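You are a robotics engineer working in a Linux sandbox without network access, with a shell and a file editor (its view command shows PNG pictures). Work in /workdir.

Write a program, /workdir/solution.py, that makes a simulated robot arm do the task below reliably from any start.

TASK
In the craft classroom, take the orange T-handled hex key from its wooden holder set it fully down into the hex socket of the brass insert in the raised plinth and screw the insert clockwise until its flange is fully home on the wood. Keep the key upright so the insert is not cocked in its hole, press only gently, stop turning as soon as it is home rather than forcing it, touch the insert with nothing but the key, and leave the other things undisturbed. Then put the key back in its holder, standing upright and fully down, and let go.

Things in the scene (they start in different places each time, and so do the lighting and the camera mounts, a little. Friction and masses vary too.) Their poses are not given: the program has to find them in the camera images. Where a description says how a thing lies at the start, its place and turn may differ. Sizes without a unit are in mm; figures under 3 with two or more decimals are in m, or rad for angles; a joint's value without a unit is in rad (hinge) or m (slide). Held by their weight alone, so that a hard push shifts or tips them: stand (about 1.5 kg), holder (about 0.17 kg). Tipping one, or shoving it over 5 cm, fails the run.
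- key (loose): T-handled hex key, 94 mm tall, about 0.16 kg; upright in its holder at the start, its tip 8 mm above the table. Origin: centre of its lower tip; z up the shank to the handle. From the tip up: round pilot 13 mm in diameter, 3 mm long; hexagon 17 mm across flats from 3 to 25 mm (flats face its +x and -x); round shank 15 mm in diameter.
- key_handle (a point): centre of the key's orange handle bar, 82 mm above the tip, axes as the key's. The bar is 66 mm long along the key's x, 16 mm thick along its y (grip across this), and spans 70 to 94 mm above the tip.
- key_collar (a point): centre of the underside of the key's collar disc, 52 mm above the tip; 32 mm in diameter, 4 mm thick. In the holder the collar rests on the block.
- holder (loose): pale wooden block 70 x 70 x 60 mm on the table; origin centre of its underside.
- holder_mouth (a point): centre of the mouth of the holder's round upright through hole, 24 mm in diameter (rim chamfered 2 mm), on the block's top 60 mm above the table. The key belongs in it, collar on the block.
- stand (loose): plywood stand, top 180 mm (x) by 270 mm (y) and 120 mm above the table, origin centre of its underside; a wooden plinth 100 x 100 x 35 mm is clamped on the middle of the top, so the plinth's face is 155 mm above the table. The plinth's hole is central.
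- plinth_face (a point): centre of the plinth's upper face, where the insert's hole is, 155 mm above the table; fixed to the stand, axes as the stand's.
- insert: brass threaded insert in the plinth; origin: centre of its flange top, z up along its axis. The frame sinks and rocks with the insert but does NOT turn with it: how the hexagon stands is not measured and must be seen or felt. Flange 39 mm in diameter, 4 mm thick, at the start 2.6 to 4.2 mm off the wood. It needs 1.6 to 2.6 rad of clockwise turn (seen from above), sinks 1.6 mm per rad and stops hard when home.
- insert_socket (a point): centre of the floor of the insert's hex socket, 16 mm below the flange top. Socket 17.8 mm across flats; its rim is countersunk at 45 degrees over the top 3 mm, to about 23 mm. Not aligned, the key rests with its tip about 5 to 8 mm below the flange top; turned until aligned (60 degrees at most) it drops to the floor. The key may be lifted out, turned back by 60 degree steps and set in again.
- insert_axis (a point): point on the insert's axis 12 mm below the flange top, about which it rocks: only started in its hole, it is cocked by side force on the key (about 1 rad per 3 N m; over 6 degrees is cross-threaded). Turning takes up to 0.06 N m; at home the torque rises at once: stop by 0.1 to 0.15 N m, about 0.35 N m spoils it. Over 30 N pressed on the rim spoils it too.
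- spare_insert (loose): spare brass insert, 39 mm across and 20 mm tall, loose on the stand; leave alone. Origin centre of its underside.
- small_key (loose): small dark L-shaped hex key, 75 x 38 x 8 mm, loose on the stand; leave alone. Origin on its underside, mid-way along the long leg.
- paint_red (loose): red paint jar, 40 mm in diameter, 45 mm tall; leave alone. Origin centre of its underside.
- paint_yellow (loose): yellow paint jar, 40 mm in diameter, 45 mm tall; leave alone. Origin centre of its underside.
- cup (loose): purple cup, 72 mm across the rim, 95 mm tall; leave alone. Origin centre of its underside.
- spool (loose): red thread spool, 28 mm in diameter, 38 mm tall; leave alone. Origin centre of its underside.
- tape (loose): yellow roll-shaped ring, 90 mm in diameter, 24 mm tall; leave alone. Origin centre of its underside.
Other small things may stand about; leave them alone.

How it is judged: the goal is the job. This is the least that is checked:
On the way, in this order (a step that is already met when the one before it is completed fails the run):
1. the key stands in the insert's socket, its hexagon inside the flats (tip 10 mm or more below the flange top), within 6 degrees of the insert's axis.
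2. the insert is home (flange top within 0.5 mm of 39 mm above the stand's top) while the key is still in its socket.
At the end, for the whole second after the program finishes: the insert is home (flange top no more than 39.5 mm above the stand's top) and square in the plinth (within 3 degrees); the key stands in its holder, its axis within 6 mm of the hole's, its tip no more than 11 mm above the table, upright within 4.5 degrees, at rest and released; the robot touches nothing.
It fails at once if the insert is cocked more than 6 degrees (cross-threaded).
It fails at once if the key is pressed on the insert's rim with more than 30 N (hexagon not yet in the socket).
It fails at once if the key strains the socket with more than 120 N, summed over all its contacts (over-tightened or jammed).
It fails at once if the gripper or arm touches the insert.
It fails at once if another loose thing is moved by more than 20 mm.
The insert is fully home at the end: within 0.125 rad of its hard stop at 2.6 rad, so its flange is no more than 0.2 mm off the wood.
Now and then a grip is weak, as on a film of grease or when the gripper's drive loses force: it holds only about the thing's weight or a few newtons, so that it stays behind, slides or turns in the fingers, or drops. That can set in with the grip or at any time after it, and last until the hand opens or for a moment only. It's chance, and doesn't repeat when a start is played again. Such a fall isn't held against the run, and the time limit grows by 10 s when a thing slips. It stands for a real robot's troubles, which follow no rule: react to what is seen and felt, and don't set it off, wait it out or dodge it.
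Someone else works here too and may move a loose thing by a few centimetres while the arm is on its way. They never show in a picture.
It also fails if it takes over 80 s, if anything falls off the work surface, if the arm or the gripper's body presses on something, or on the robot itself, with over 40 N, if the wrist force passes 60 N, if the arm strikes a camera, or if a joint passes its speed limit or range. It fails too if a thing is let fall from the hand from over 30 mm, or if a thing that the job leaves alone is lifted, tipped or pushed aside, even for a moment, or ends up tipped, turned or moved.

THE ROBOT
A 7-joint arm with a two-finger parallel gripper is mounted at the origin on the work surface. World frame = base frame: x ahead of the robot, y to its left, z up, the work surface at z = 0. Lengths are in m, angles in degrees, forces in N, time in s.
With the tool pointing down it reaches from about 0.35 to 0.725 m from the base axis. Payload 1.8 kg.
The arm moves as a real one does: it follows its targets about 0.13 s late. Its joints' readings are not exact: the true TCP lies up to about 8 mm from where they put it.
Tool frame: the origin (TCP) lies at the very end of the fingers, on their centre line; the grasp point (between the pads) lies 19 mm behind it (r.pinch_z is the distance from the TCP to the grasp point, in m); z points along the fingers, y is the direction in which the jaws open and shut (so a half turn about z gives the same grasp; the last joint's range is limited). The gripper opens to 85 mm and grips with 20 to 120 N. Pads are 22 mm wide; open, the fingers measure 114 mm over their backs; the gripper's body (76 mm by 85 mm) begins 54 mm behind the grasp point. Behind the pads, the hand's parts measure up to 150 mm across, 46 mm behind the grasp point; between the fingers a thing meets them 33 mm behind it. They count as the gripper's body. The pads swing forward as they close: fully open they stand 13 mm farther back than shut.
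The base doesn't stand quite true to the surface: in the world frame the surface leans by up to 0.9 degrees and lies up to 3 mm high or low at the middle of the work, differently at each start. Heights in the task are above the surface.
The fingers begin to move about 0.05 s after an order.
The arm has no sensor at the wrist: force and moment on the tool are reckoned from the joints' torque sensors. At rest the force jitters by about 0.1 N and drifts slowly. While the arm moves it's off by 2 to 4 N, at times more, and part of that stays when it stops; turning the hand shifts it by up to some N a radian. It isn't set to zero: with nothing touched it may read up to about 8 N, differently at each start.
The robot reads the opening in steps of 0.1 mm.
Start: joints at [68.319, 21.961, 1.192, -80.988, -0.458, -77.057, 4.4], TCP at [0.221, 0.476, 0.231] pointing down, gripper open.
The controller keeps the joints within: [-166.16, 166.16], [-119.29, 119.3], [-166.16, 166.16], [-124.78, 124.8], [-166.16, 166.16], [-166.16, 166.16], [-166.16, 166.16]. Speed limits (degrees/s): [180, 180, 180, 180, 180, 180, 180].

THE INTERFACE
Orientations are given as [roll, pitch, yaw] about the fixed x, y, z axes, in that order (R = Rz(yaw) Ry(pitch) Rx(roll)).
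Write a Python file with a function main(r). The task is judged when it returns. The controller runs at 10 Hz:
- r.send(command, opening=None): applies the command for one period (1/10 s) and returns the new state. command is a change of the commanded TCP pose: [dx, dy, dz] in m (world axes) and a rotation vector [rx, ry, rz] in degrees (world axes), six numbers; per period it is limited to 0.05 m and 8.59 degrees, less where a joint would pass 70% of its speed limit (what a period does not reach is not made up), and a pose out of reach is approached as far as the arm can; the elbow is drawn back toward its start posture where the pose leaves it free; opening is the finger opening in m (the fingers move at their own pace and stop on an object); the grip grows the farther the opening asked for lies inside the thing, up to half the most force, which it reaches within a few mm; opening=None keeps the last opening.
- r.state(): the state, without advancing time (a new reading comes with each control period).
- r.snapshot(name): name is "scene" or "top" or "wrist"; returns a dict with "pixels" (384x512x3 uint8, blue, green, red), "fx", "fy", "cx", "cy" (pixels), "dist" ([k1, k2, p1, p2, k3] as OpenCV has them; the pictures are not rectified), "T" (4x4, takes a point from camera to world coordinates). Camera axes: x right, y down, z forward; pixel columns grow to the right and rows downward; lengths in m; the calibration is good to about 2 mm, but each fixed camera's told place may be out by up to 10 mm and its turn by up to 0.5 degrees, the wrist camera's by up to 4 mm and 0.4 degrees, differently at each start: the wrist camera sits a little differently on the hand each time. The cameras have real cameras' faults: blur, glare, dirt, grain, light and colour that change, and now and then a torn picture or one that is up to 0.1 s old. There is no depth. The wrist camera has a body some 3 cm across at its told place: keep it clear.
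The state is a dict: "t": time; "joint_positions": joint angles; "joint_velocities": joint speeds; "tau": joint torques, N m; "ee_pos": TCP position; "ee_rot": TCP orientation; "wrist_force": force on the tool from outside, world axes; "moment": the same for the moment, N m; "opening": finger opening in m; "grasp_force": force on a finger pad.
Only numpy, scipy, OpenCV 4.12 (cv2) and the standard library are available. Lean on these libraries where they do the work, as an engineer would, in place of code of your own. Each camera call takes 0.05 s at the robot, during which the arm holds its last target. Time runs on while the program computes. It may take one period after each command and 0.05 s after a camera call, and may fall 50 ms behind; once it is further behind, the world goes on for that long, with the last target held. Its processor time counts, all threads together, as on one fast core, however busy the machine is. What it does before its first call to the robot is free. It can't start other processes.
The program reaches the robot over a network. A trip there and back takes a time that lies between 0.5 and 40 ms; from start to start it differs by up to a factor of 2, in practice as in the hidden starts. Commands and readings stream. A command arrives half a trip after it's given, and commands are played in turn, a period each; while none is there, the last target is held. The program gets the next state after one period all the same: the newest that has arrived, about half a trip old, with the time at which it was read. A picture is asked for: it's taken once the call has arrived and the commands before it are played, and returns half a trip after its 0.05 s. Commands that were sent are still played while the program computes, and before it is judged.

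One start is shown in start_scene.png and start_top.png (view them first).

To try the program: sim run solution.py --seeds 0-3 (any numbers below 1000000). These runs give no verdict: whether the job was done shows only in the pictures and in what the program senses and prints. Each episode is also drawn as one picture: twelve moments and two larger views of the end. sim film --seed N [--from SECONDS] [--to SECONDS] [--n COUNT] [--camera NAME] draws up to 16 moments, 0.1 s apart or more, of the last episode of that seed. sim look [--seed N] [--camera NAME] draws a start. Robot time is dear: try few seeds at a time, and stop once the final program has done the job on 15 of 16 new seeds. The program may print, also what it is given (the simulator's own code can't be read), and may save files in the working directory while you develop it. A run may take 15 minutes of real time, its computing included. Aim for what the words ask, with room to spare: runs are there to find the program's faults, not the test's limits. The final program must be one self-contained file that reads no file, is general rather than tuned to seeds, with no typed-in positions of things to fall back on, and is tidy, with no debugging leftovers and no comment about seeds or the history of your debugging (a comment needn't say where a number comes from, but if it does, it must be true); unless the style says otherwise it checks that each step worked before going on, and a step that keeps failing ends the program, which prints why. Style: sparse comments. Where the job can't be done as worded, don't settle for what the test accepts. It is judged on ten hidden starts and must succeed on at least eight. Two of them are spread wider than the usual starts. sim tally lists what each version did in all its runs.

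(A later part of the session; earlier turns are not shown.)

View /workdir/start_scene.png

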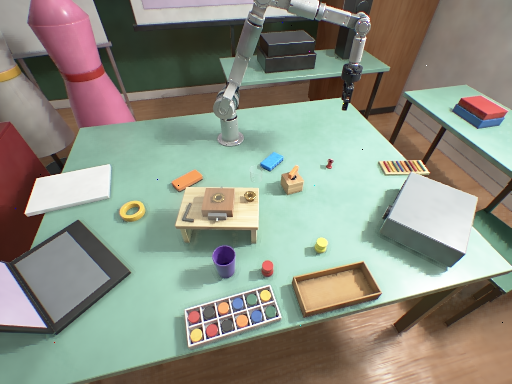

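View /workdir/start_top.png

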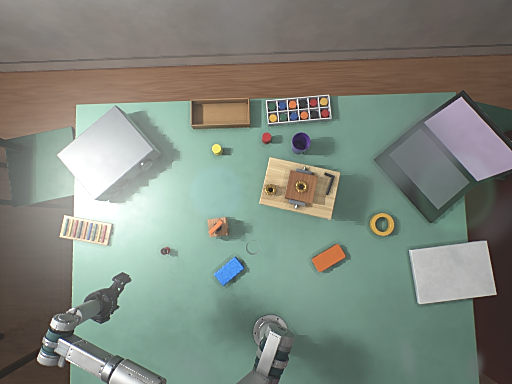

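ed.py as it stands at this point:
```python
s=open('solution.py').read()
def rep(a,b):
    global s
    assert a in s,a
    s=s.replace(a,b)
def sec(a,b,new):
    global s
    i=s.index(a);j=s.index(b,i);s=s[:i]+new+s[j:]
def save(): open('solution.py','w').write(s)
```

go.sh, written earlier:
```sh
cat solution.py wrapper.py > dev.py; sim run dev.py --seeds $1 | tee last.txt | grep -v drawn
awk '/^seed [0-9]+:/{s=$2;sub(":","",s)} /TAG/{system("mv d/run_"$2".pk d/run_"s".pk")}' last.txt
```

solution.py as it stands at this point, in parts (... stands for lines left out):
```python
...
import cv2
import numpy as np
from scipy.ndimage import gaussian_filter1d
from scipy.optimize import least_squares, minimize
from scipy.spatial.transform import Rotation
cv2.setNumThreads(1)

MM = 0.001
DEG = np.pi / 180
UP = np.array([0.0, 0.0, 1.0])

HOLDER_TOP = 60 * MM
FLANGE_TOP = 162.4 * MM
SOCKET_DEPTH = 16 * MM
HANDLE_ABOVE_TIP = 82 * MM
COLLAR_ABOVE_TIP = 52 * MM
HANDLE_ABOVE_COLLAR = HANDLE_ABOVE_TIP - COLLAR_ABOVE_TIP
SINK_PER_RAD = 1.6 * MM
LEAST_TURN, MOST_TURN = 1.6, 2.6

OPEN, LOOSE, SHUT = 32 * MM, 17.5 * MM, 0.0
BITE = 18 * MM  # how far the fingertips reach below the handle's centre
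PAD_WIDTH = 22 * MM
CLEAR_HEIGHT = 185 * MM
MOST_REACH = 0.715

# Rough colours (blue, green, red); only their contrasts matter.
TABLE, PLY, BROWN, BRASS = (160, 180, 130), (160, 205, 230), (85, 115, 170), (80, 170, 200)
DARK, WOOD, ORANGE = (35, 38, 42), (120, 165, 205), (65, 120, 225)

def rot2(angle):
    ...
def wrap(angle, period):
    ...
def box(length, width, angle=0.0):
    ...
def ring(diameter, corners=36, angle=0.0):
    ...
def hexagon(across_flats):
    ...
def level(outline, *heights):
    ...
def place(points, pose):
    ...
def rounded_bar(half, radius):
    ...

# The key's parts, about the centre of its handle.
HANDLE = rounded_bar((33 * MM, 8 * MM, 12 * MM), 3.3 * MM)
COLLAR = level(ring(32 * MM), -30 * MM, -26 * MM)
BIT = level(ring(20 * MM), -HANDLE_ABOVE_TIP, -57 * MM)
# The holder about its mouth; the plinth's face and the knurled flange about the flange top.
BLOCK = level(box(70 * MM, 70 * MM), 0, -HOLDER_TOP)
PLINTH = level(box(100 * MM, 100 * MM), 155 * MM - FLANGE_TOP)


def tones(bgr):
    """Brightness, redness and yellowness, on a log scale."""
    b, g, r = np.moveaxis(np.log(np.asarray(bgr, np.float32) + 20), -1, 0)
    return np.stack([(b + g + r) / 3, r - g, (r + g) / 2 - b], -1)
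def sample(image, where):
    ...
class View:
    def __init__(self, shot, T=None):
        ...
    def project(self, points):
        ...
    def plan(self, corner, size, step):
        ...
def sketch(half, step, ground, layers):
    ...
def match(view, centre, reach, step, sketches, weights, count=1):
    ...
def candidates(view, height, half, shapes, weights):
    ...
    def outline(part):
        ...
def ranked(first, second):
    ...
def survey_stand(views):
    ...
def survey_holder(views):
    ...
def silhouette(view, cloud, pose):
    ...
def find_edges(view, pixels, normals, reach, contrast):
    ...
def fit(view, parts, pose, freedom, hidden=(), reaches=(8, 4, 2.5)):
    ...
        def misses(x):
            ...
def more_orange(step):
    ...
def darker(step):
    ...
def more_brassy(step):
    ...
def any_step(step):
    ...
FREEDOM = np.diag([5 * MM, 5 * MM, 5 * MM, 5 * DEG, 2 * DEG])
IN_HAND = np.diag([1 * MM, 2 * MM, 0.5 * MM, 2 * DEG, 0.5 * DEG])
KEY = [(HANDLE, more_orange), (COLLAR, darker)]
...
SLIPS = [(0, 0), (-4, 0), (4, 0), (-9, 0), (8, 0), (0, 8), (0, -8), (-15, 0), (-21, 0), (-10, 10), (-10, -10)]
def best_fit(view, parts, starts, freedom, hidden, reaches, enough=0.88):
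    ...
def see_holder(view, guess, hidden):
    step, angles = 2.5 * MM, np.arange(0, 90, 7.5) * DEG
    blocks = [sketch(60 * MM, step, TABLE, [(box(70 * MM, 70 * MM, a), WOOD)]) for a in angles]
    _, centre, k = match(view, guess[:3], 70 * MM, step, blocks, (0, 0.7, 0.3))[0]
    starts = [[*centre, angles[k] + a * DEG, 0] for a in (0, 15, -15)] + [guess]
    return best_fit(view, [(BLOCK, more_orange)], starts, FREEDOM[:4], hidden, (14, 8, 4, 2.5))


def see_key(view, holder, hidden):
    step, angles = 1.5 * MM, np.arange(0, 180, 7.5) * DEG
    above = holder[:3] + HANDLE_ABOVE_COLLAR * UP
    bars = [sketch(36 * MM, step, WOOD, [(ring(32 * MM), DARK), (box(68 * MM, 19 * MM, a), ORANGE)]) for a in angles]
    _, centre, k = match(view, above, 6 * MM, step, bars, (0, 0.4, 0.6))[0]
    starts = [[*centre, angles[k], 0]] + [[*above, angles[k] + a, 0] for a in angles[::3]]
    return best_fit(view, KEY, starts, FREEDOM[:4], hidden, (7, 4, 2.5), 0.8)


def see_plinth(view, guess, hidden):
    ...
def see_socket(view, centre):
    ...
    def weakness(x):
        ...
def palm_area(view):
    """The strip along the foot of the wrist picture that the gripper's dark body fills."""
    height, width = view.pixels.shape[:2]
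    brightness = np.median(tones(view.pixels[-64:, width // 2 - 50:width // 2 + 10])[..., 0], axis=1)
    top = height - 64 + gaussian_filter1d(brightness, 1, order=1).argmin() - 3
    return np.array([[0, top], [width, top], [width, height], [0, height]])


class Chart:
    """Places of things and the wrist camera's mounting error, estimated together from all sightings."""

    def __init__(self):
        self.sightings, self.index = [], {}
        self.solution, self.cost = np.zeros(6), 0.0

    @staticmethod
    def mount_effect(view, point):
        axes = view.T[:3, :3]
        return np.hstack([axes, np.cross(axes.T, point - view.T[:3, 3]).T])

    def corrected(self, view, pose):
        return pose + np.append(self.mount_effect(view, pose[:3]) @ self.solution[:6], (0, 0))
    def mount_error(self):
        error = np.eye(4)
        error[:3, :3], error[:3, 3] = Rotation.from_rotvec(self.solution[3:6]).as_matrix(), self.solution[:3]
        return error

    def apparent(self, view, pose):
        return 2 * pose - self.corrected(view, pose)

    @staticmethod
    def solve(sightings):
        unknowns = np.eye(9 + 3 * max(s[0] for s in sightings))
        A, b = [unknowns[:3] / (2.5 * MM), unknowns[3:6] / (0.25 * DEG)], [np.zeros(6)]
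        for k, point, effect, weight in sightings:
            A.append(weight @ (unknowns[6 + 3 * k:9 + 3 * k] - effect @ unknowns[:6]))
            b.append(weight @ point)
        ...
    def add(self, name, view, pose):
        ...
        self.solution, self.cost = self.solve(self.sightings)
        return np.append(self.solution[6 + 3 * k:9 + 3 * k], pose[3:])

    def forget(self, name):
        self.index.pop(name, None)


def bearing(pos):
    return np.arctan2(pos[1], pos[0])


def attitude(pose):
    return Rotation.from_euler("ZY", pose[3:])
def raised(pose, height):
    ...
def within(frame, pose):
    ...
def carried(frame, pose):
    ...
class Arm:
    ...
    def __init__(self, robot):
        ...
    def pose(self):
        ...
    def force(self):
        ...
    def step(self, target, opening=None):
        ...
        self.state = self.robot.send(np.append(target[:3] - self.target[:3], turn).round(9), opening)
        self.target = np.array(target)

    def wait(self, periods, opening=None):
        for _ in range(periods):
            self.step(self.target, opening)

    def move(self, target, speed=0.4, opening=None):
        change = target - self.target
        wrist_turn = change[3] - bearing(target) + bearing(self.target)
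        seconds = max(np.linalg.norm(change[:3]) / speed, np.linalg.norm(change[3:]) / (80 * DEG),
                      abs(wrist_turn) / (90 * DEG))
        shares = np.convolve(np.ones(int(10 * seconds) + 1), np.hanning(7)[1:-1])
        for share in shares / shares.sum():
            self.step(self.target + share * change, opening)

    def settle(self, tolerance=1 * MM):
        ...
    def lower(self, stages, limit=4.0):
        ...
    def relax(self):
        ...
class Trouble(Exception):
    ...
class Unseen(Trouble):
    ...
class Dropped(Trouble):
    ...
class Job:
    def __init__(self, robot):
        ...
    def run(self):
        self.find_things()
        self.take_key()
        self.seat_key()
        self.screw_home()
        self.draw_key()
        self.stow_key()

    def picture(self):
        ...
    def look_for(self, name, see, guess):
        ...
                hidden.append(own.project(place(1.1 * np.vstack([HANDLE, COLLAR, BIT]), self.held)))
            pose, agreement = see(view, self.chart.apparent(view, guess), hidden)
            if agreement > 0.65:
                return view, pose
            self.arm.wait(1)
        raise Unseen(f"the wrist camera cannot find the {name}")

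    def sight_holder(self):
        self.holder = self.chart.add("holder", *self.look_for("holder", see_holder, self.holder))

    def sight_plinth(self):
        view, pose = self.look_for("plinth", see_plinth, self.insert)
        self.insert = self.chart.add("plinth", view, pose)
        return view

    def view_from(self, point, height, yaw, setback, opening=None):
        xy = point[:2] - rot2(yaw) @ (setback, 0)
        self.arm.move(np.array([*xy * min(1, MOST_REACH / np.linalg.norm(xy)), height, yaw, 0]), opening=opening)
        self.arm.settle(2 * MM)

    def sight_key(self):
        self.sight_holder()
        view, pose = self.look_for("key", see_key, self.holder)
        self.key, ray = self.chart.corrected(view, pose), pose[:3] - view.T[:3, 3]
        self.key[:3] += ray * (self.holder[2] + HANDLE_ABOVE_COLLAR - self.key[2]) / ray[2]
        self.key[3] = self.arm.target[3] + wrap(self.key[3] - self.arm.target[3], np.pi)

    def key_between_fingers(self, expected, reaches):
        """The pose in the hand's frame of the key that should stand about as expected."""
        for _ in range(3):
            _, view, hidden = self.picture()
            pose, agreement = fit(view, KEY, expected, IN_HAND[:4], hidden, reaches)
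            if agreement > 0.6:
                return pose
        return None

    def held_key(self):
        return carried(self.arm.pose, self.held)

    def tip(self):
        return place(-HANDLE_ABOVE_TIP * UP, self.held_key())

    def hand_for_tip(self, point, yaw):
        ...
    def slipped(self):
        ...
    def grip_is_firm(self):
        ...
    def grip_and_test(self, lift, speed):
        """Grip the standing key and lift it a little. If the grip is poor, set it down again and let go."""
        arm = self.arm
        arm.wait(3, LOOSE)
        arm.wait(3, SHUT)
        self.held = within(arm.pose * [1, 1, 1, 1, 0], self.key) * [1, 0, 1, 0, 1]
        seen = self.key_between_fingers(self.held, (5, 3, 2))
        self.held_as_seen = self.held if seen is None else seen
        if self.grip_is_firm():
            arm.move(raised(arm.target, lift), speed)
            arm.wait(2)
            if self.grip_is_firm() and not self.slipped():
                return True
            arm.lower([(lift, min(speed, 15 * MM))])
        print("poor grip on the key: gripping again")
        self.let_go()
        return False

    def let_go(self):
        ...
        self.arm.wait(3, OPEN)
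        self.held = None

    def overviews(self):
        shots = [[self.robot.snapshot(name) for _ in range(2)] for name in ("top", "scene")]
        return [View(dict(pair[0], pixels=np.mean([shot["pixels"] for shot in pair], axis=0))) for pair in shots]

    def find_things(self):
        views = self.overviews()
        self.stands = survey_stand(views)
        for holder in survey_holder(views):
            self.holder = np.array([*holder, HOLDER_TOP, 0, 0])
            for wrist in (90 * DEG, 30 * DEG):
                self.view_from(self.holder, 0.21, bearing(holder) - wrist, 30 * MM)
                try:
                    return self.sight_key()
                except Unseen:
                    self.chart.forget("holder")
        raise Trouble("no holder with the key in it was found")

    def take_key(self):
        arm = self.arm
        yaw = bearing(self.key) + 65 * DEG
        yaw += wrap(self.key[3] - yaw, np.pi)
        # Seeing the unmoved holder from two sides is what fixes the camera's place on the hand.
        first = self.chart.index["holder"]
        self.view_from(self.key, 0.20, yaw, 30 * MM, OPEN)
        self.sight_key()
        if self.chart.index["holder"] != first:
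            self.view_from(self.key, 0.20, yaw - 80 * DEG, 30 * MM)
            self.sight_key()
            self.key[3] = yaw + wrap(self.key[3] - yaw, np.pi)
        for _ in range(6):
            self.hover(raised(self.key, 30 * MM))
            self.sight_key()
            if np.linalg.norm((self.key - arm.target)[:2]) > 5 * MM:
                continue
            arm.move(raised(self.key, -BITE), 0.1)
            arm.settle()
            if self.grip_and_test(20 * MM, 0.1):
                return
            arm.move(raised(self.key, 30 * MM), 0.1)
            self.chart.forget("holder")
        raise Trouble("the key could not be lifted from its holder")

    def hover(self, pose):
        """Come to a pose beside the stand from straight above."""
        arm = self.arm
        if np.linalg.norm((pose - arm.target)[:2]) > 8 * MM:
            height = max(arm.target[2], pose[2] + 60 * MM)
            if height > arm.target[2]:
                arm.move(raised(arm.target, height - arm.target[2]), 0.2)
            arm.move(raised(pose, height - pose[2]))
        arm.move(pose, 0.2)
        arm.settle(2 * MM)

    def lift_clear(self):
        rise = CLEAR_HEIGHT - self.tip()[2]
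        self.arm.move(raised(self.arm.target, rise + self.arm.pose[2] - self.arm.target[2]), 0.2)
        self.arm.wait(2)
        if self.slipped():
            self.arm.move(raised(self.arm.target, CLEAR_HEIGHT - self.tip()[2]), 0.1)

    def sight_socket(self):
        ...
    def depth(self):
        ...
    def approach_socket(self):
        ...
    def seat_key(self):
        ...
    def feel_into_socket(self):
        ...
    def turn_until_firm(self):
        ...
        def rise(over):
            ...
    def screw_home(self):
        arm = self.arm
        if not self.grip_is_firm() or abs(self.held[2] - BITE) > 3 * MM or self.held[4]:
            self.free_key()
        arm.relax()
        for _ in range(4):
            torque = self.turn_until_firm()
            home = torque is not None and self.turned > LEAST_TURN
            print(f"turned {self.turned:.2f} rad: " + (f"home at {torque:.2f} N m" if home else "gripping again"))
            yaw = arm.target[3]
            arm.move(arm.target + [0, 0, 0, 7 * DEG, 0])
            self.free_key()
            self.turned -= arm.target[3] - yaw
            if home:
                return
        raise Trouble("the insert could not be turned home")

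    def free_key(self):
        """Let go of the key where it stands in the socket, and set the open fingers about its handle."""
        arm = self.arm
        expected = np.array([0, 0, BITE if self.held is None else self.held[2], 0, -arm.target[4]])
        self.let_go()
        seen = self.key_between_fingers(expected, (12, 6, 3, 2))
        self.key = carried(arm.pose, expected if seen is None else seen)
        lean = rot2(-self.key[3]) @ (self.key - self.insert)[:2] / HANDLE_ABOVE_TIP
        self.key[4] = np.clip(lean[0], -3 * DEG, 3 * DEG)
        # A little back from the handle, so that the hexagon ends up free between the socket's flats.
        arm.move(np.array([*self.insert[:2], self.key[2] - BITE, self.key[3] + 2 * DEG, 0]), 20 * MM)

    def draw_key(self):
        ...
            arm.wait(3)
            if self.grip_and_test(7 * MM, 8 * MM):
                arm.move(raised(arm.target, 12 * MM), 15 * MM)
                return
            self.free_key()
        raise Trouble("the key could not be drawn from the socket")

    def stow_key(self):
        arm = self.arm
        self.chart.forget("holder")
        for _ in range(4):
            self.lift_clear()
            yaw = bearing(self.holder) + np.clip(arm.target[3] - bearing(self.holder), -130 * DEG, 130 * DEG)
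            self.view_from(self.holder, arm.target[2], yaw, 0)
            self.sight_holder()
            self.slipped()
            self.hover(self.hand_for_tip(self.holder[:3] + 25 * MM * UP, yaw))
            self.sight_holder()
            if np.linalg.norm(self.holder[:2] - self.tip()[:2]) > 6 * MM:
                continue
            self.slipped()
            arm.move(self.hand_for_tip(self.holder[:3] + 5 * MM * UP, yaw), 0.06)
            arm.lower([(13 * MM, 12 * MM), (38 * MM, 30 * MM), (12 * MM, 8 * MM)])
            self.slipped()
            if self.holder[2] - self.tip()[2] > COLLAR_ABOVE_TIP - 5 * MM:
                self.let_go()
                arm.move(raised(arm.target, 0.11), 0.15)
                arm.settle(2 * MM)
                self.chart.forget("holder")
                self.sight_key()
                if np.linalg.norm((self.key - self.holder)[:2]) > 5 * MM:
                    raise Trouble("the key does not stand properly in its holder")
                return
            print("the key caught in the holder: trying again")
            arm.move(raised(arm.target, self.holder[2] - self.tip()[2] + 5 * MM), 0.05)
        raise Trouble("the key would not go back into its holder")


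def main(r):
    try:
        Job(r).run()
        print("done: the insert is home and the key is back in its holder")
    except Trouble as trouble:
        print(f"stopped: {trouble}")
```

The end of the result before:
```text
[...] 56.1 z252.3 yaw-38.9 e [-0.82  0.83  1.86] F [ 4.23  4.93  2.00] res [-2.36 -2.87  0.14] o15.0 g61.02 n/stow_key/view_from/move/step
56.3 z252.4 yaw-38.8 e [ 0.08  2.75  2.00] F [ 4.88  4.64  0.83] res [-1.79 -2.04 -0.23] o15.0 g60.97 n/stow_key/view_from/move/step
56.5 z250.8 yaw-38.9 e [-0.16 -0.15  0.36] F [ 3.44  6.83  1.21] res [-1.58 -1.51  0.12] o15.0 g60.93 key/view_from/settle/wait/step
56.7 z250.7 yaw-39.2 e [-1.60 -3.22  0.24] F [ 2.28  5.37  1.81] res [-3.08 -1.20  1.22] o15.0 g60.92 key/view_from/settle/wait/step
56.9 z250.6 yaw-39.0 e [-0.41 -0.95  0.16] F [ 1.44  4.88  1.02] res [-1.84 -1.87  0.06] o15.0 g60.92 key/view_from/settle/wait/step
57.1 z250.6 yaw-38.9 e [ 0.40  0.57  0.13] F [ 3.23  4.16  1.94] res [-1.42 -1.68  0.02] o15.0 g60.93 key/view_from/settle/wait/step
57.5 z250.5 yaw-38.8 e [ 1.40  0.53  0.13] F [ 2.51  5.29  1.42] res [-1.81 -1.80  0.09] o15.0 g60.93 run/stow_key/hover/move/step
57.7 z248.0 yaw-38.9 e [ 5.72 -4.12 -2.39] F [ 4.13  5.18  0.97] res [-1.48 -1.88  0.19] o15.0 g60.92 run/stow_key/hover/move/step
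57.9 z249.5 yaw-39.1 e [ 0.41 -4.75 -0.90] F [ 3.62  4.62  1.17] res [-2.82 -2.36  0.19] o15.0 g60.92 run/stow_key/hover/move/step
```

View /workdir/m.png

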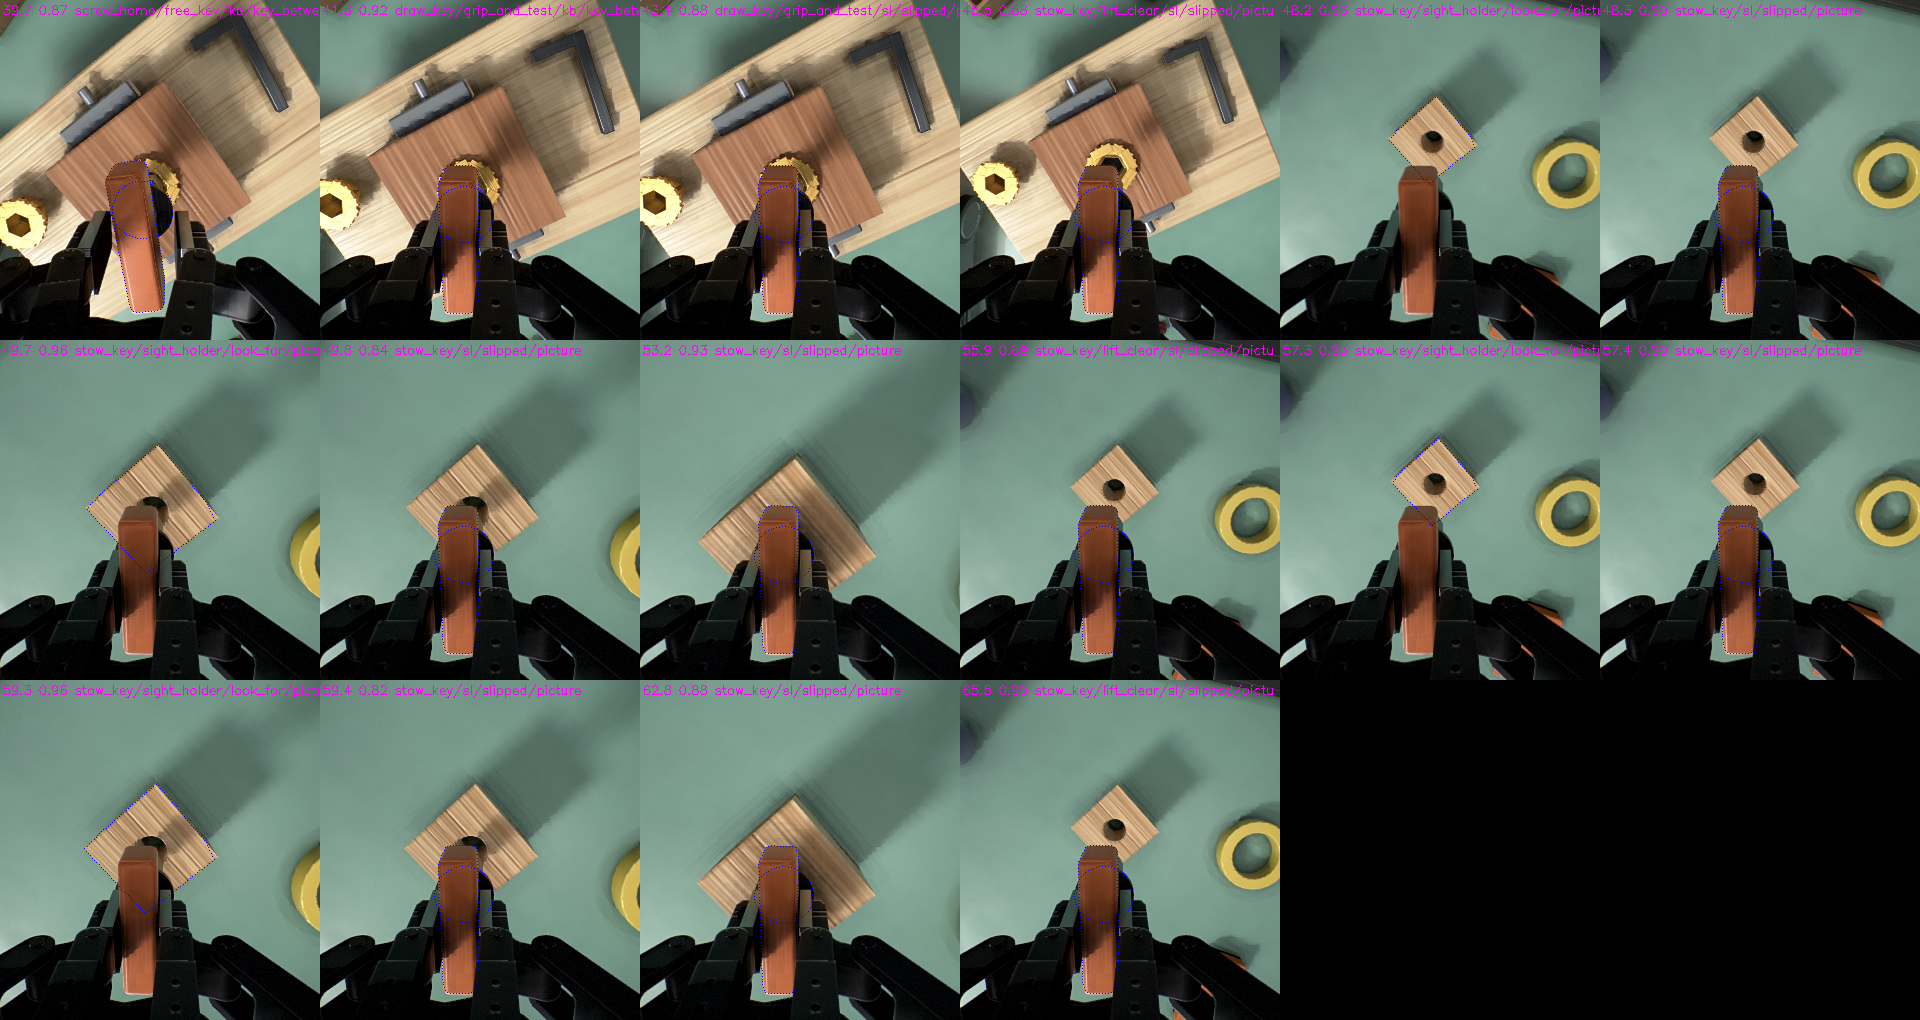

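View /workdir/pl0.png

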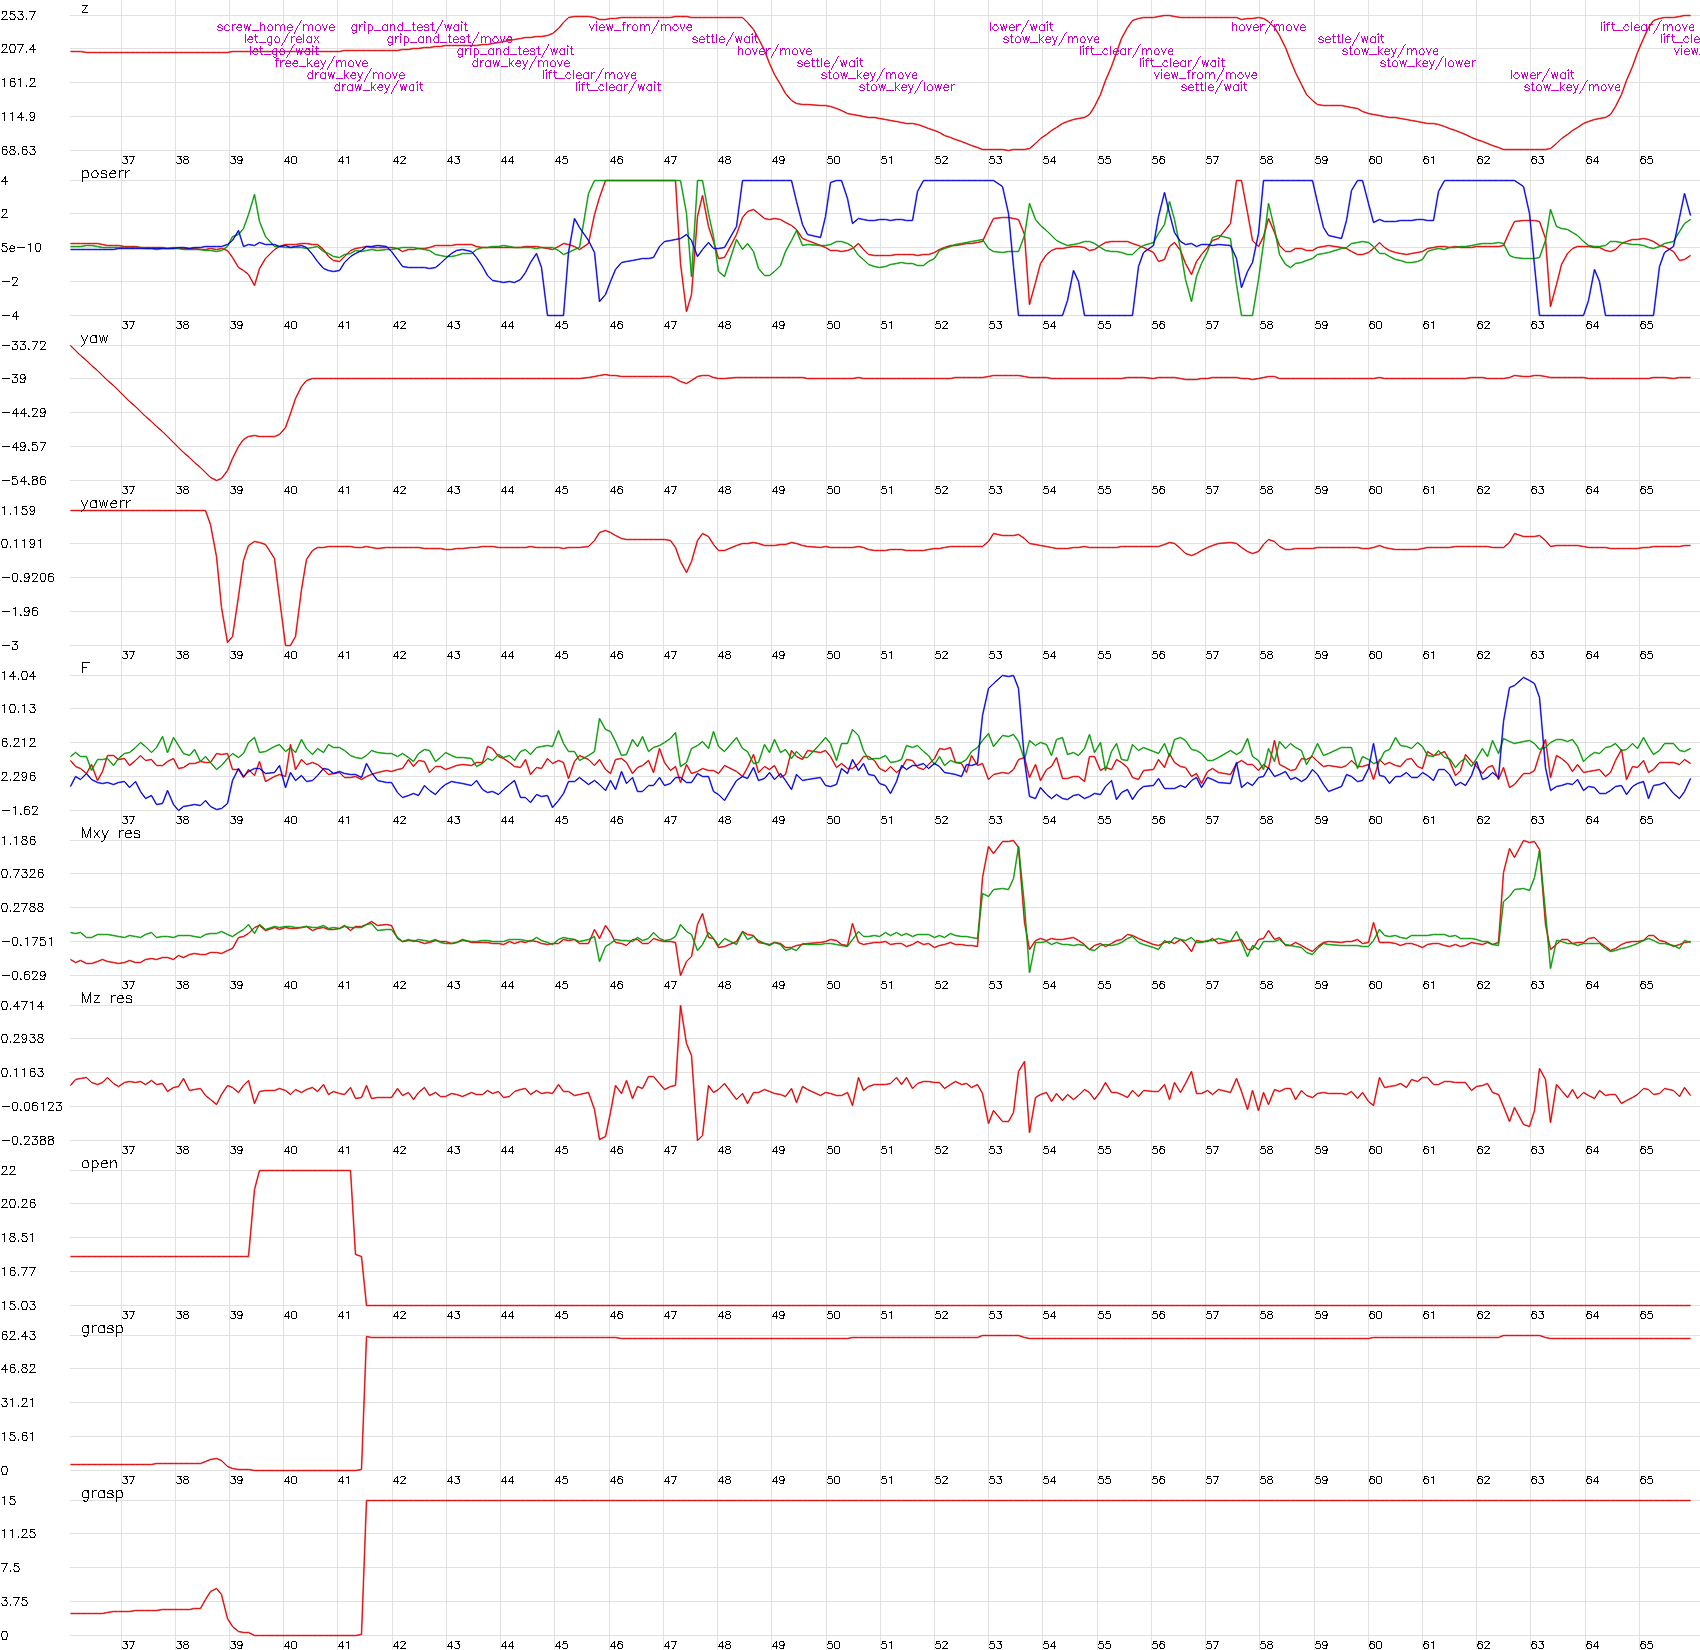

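```bash
cd /workdir; python3 - <<'E'
from ed import *
rep("PLINTH = level(","BLOCK_TOP = BLOCK[:4]\nPLINTH = level(")
sec("    starts = [[*centre, angles[k] + a * DEG","\n\ndef see_key",'''    starts = [[*centre, angles[k] + a * DEG, 0] for a in (0, 15, -15)] + [guess]
    return fit_holder(view, starts, FREEDOM[:4], hidden, (14, 8, 4, 2.5))


def confirm_holder(view, guess, hidden):
    return fit_holder(view, [guess], FREEDOM[:2], hidden, (4, 2.5))


def fit_holder(view, starts, freedom, hidden, reaches):
    # Seen at a slant, the block's sides may look like wood or mirror the table.
    return max((best_fit(view, [(shape, more_orange)], starts, freedom, hidden, reaches) for shape in (BLOCK_TOP, BLOCK)),
               key=lambda result: result[1])
''')
sec("    def __init__(self):\n        self.sightings","    @staticmethod\n    def mount_effect",'''    def __init__(self):
        self.sightings, self.index, self.moves = [], {}, []
        self.solution, self.cost = np.zeros(6), 0.0

''')
sec("    @staticmethod\n    def solve","def bearing",'''    def solve(self, sightings):
        unknowns = np.eye(9 + 3 * max(s[0] for s in sightings))
        places = unknowns[6:].reshape(-1, 3, len(unknowns))
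        A, b = [unknowns[:3] / (2.5 * MM), unknowns[3:6] / (0.25 * DEG)], [np.zeros(6)]
        for k, point, effect, weight in sightings:
            A.append(weight @ (places[k] - effect @ unknowns[:6]))
            b.append(weight @ point)
        for before, after in self.moves:
            A.append((places[after, 2] - places[before, 2]) / (0.5 * MM))
            b.append([0])
        A, b = np.vstack(A), np.concatenate(b)
        solution = np.linalg.lstsq(A, b, rcond=None)[0]
        return solution, np.sum((A @ solution - b) ** 2)

    def where(self, name):
        return self.solution[6:].reshape(-1, 3)[self.index[name]]

    def add(self, name, view, pose, moved=False):
        """The thing's pose with this sighting counted; one that does not fit the earlier ones means it was moved."""
        ray = pose[:3] - view.T[:3, 3]
        along = np.outer(ray, ray) / (ray @ ray)
        across = np.eye(3) - along
        sighting = pose[:3], self.mount_effect(view, pose[:3]), (across / 0.002 + along / 0.008) / np.linalg.norm(ray)
        known, new = self.index.get(name), len(self.solution) // 3 - 2
        if known is None:
            self.index[name] = new
        elif (moved or np.linalg.norm(across @ (self.corrected(view, pose)[:3] - self.where(name))) > 13 * MM
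              or self.solve(self.sightings + [(known, *sighting)])[1] > self.cost + 50):
            self.index[name] = new
            self.moves.append((known, new))
        self.sightings.append((self.index[name], *sighting))
        self.solution, self.cost = self.solve(self.sightings)
        return np.append(self.where(name), pose[3:])


''')
rep("shares = np.convolve(np.ones(int(10 * seconds) + 1), np.hanning(7)[1:-1])","ramp = np.hanning(10 if np.linalg.norm(change[:2]) > 0.1 else 7)[1:-1]\n        shares = np.convolve(np.ones(int(10 * seconds) + 1), ramp)")
sec("    def sight_holder","    def sight_plinth",'''    def sight_holder(self, height, yaw, moved=False):
        """Look straight down on the holder, from a second place if need be."""
        for setback, last in ((65 * MM, False), (90 * MM, True)):
            self.view_from(self.holder, height, yaw, setback)
            try:
                view, pose = self.look_for("holder", see_holder, self.holder)
            except Unseen:
                if last:
                    raise
                continue
            if last or np.linalg.norm((pose[:3] - view.T[:3, 3])[:2]) < 40 * MM:
                self.holder = self.chart.add("holder", view, pose, moved)
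                return
            self.holder[:2] = pose[:2]

''')
rep("def view_from(self, point, height, yaw, setback, opening=None):","def view_from(self, point, height, yaw, setback):")
rep("height, yaw, 0]), opening=opening)","height, yaw, 0]))")
rep("def move(self, target, speed=0.4, opening=None)","def move(self, target, speed=0.4)")
rep("self.target + share * change, opening)","self.target + share * change)")
rep('''        self.sight_holder()
        view, pose = self.look_for("key"''','''        view, pose = self.look_for("key"''')
sec("    def key_between_fingers","    def held_key",'''    def key_between_fingers(self, guesses, reaches):
        """The pose in the hand's frame of a key that stands at a known height."""
        for _ in range(3):
            _, view, hidden = self.picture()
            pose, agreement = best_fit(view, KEY, guesses, IN_HAND[[0, 1, 3]], hidden, reaches, 0.75)
            if agreement > 0.55:
                return pose
        return guesses[0]

''')
rep('''        seen = self.key_between_fingers(self.held, (5, 3, 2))
        self.held_as_seen = self.held if seen is None else seen
''','''        self.held_as_seen = self.key_between_fingers([self.held], (5, 3, 2))
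''')
sec("    def find_things","    def hover",'''    def find_things(self):
        views = self.overviews()
        self.stands = survey_stand(views)
        self.arm.wait(1, OPEN)
        for holder in survey_holder(views):
            self.holder, self.chart = np.array([*holder, HOLDER_TOP, 0, 0]), Chart()
            try:
                self.sight_holder(LOOK_HEIGHT, bearing(holder) - 90 * DEG)
                self.sight_key()
                return
            except Unseen:
                continue
        raise Trouble("no holder with the key in it was found")

    def take_key(self):
        arm = self.arm
        for attempt in range(5):
            yaw = bearing(self.key) + 60 * DEG
            yaw += wrap(self.key[3] - yaw, np.pi)
            self.sight_holder(LOOK_HEIGHT, yaw, moved=attempt > 0)
            if attempt == 0 and self.chart.moves:
                # Only seeing an unmoved thing from two sides fixes the camera's place on the hand.
                self.sight_holder(LOOK_HEIGHT, yaw - 80 * DEG)
                self.sight_holder(LOOK_HEIGHT, yaw)
            try:
                self.sight_key()
                if abs(self.key[3] - bearing(self.key)) > 156 * DEG:
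                    continue
                self.hover(raised(self.key, 30 * MM))
                self.sight_key()
            except Unseen:
                continue
            arm.move(raised(self.key, -BITE), 0.1)
            arm.settle()
            if self.grip_and_test(20 * MM, 0.1):
                return
            arm.move(raised(arm.target, LOOK_HEIGHT - arm.target[2]), 0.2)
        raise Trouble("the key could not be lifted from its holder")

''')
rep("CLEAR_HEIGHT =","LOOK_HEIGHT = 200 * MM\nCLEAR_HEIGHT =")
sec("    def hover","    def lift_clear",'''    def hover(self, pose):
        """Come to the pose from straight above, since the stand may be close by."""
        self.arm.move(raised(pose, self.arm.target[2] - pose[2]))
        self.arm.move(pose, 0.2)
        self.arm.settle(2 * MM)

''')
rep("            arm.move(arm.target + [0, 0, 0, 7 * DEG, 0])\n            self.free_key()","            self.free_key(11 * DEG)")
sec("    def free_key","        lean = rot2",'''    def free_key(self, twist=0.0):
        """Let go of the key where it stands in the socket, and set the open fingers about its handle."""
        arm = self.arm
        self.let_go()
        sunk = np.clip(SINK_PER_RAD * self.turned, 0, FLANGE_TOP - FLANGE_TOP_HOME)
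        handle = self.insert[:3] + (HANDLE_ABOVE_TIP - SOCKET_DEPTH - sunk) * UP
        guesses = [within(arm.pose, np.array([*handle, arm.pose[3] + twist + a * DEG, 0])) for a in (0, 7, -7)]
        self.key = carried(arm.pose, self.key_between_fingers(guesses, (12, 6, 3, 2)))
''')
rep("FLANGE_TOP = 162.4 * MM","FLANGE_TOP, FLANGE_TOP_HOME = 162.4 * MM, 159 * MM")
sec("    def stow_key","\n\ndef main",'''    def stow_key(self):
        arm = self.arm
        for _ in range(4):
            self.lift_clear()
            yaw = bearing(self.holder) + np.clip(arm.target[3] - bearing(self.holder), -110 * DEG, 110 * DEG)
            self.sight_holder(arm.target[2], yaw, moved=True)
            self.slipped()
            self.hover(self.hand_for_tip(self.holder[:3] + 25 * MM * UP, yaw))
            try:
                self.holder = self.chart.add("holder", *self.look_for("holder", confirm_holder, self.holder))
            except Unseen:
                continue
            self.slipped()
            arm.move(self.hand_for_tip(self.holder[:3] + 5 * MM * UP, yaw), 0.06)
            arm.lower([(13 * MM, 12 * MM), (39 * MM, 30 * MM), (13 * MM, 8 * MM)])
            self.slipped()
            depth = self.holder[2] - self.tip()[2]
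            if depth > COLLAR_ABOVE_TIP - 8 * MM:
                print(f"key set {depth / MM:.1f} mm into its holder")
                self.let_go()
                return
            print("the key caught in the holder: trying again")
            arm.move(raised(arm.target, depth + 5 * MM), 0.04)
        raise Trouble("the key would not go back into its holder")

    def withdraw(self):
        arm = self.arm
        arm.move(raised(arm.target, LOOK_HEIGHT - arm.target[2]), 0.12)
        self.sight_holder(LOOK_HEIGHT, arm.target[3], moved=True)
        self.sight_key()
        offset = np.linalg.norm((self.key - self.holder)[:2])
        if offset > 5 * MM:
            raise Trouble(f"the key stands {offset / MM:.1f} mm off its holder's axis")
''')
rep("        self.stow_key()\n","        self.stow_key()\n        self.withdraw()\n")
save()
E
cat >> wrapper.py <<'E'
_wd=Job.withdraw
def wd(self):
    _wd(self);print('dev: final offset',((self.key-self.holder)[:2]*1e3).round(1),'places',(self.chart.solution[6:].reshape(-1,3)*1e3).round(1).tolist())
Job.withdraw=wd
_ss=see_socket
def see_socket(v,c):
    o=_ss(v,c);NOTES.append('socket %.1f'%(o/DEG));return o
_dk=Job.draw_key
def dk(self):
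    print('dev: key yaw less plinth yaw, mod 30: %.1f'%wrap((self.key[3]-self.insert[3])/DEG,30));_dk(self)
Job.draw_key=dk
E
sh go.sh 10,16-20
```

```text
seed 10: stopped at 5.60 s: the program stopped with an error, or used up its computing time (5.6 s, 0.1 s of it while the program computed)
  peaks (forces smoothed over 0.04 s; joint_speed as a share of its limit): {'wrist_N': 1.48, 'joint_speed': 0.28}
  printed:
    Traceback (most recent call last):
      File "/workdir/dev.py", line 874, in main
        try: _main(R())
             ~~~~~^^^^^
      File "/workdir/dev.py", line 853, in main
        Job(r).run()
        ~~~~~~~~~~^^
      File "/workdir/dev.py", line 504, in run
        self.find_things()
        ~~~~~~~~~~~~~~~~^^
      File "/workdir/dev.py", line 640, in find_things
        self.sight_holder(LOOK_HEIGHT, bearing(holder) - 90 * DEG)
        ~~~~~~~~~~~~~~~~~^^^^^^^^^^^^^^^^^^^^^^^^^^^^^^^^^^^^^^^^^
      File "/workdir/dev.py", line 544, in sight_holder
        self.holder = self.chart.add("holder", view, pose, moved)
                      ~~~~~~~~~~~~~~^^^^^^^^^^^^^^^^^^^^^^^^^^^^^
    TypeError: add() takes 4 positional arguments but 5 were given
    TAG f99b0664
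seed 16: stopped at 4.48 s: the program stopped with an error, or used up its computing time (4.48 s, 0.1 s of it while the program computed)
  peaks (forces smoothed over 0.04 s; joint_speed as a share of its limit): {'wrist_N': 0.81, 'joint_speed': 0.32}
  printed:
    Traceback (most recent call last):
      File "/workdir/dev.py", line 874, in main
        try: _main(R())
             ~~~~~^^^^^
      File "/workdir/dev.py", line 853, in main
        Job(r).run()
        ~~~~~~~~~~^^
      File "/workdir/dev.py", line 504, in run
        self.find_things()
        ~~~~~~~~~~~~~~~~^^
      File "/workdir/dev.py", line 640, in find_things
        self.sight_holder(LOOK_HEIGHT, bearing(holder) - 90 * DEG)
        ~~~~~~~~~~~~~~~~~^^^^^^^^^^^^^^^^^^^^^^^^^^^^^^^^^^^^^^^^^
      File "/workdir/dev.py", line 544, in sight_holder
        self.holder = self.chart.add("holder", view, pose, moved)
                      ~~~~~~~~~~~~~~^^^^^^^^^^^^^^^^^^^^^^^^^^^^^
    TypeError: add() takes 4 positional arguments but 5 were given
    TAG 53160f1a
seed 17: stopped at 5.58 s: the program stopped with an error, or used up its computing time (5.58 s, 0.1 s of it while the program computed)
  peaks (forces smoothed over 0.04 s; joint_speed as a share of its limit): {'wrist_N': 1.42, 'joint_speed': 0.25}
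  printed:
    Traceback (most recent call last):
      File "/workdir/dev.py", line 874, in main
        try: _main(R())
             ~~~~~^^^^^
      File "/workdir/dev.py", line 853, in main
        Job(r).run()
        ~~~~~~~~~~^^
      File "/workdir/dev.py", line 504, in run
        self.find_things()
        ~~~~~~~~~~~~~~~~^^
      File "/workdir/dev.py", line 640, in find_things
        self.sight_holder(LOOK_HEIGHT, bearing(holder) - 90 * DEG)
        ~~~~~~~~~~~~~~~~~^^^^^^^^^^^^^^^^^^^^^^^^^^^^^^^^^^^^^^^^^
      File "/workdir/dev.py", line 544, in sight_holder
        self.holder = self.chart.add("holder", view, pose, moved)
                      ~~~~~~~~~~~~~~^^^^^^^^^^^^^^^^^^^^^^^^^^^^^
    TypeError: add() takes 4 positional arguments but 5 were given
    TAG 6b0f71b7
seed 18: stopped at 4.70 s: the program stopped with an error, or used up its computing time (4.7 s, 0.1 s of it while the program computed)
  peaks (forces smoothed over 0.04 s; joint_speed as a share of its limit): {'wrist_N': 0.84, 'joint_speed': 0.31}
  printed:
    Traceback (most recent call last):
      File "/workdir/dev.py", line 874, in main
        try: _main(R())
             ~~~~~^^^^^
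      File "/workdir/dev.py", line 853, in main
        Job(r).run()
        ~~~~~~~~~~^^
      File "/workdir/dev.py", line 504, in run
        self.find_things()
        ~~~~~~~~~~~~~~~~^^
      File "/workdir/dev.py", line 640, in find_things
        self.sight_holder(LOOK_HEIGHT, bearing(holder) - 90 * DEG)
        ~~~~~~~~~~~~~~~~~^^^^^^^^^^^^^^^^^^^^^^^^^^^^^^^^^^^^^^^^^
      File "/workdir/dev.py", line 544, in sight_holder
        self.holder = self.chart.add("holder", view, pose, moved)
                      ~~~~~~~~~~~~~~^^^^^^^^^^^^^^^^^^^^^^^^^^^^^
    TypeError: add() takes 4 positional arguments but 5 were given
    TAG 9f2a6048
seed 19: stopped at 4.68 s: the program stopped with an error, or used up its computing time (4.68 s, 0.09 s of it while the program computed)
  peaks (forces smoothed over 0.04 s; joint_speed as a share of its limit): {'wrist_N': 1.76, 'joint_speed': 0.29}
  printed:
    Traceback (most recent call last):
      File "/workdir/dev.py", line 874, in main
        try: _main(R())
             ~~~~~^^^^^
      File "/workdir/dev.py", line 853, in main
        Job(r).run()
        ~~~~~~~~~~^^
      File "/workdir/dev.py", line 504, in run
        self.find_things()
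        ~~~~~~~~~~~~~~~~^^
      File "/workdir/dev.py", line 640, in find_things
        self.sight_holder(LOOK_HEIGHT, bearing(holder) - 90 * DEG)
        ~~~~~~~~~~~~~~~~~^^^^^^^^^^^^^^^^^^^^^^^^^^^^^^^^^^^^^^^^^
      File "/workdir/dev.py", line 544, in sight_holder
        self.holder = self.chart.add("holder", view, pose, moved)
                      ~~~~~~~~~~~~~~^^^^^^^^^^^^^^^^^^^^^^^^^^^^^
    TypeError: add() takes 4 positional arguments but 5 were given
    TAG f0071813
seed 20: stopped at 4.78 s: the program stopped with an error, or used up its computing time (4.78 s, 0.09 s of it while the program computed)
  peaks (forces smoothed over 0.04 s; joint_speed as a share of its limit): {'wrist_N': 1.0, 'joint_speed': 0.28}
  printed:
    Traceback (most recent call last):
      File "/workdir/dev.py", line 874, in main
        try: _main(R())
             ~~~~~^^^^^
      File "/workdir/dev.py", line 853, in main
        Job(r).run()
        ~~~~~~~~~~^^
      File "/workdir/dev.py", line 504, in run
        self.find_things()
        ~~~~~~~~~~~~~~~~^^
      File "/workdir/dev.py", line 640, in find_things
        self.sight_holder(LOOK_HEIGHT, bearing(holder) - 90 * DEG)
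        ~~~~~~~~~~~~~~~~~^^^^^^^^^^^^^^^^^^^^^^^^^^^^^^^^^^^^^^^^^
      File "/workdir/dev.py", line 544, in sight_holder
        self.holder = self.chart.add("holder", view, pose, moved)
                      ~~~~~~~~~~~~~~^^^^^^^^^^^^^^^^^^^^^^^^^^^^^
    TypeError: add() takes 4 positional arguments but 5 were given
    TAG 826638df
6 run
```

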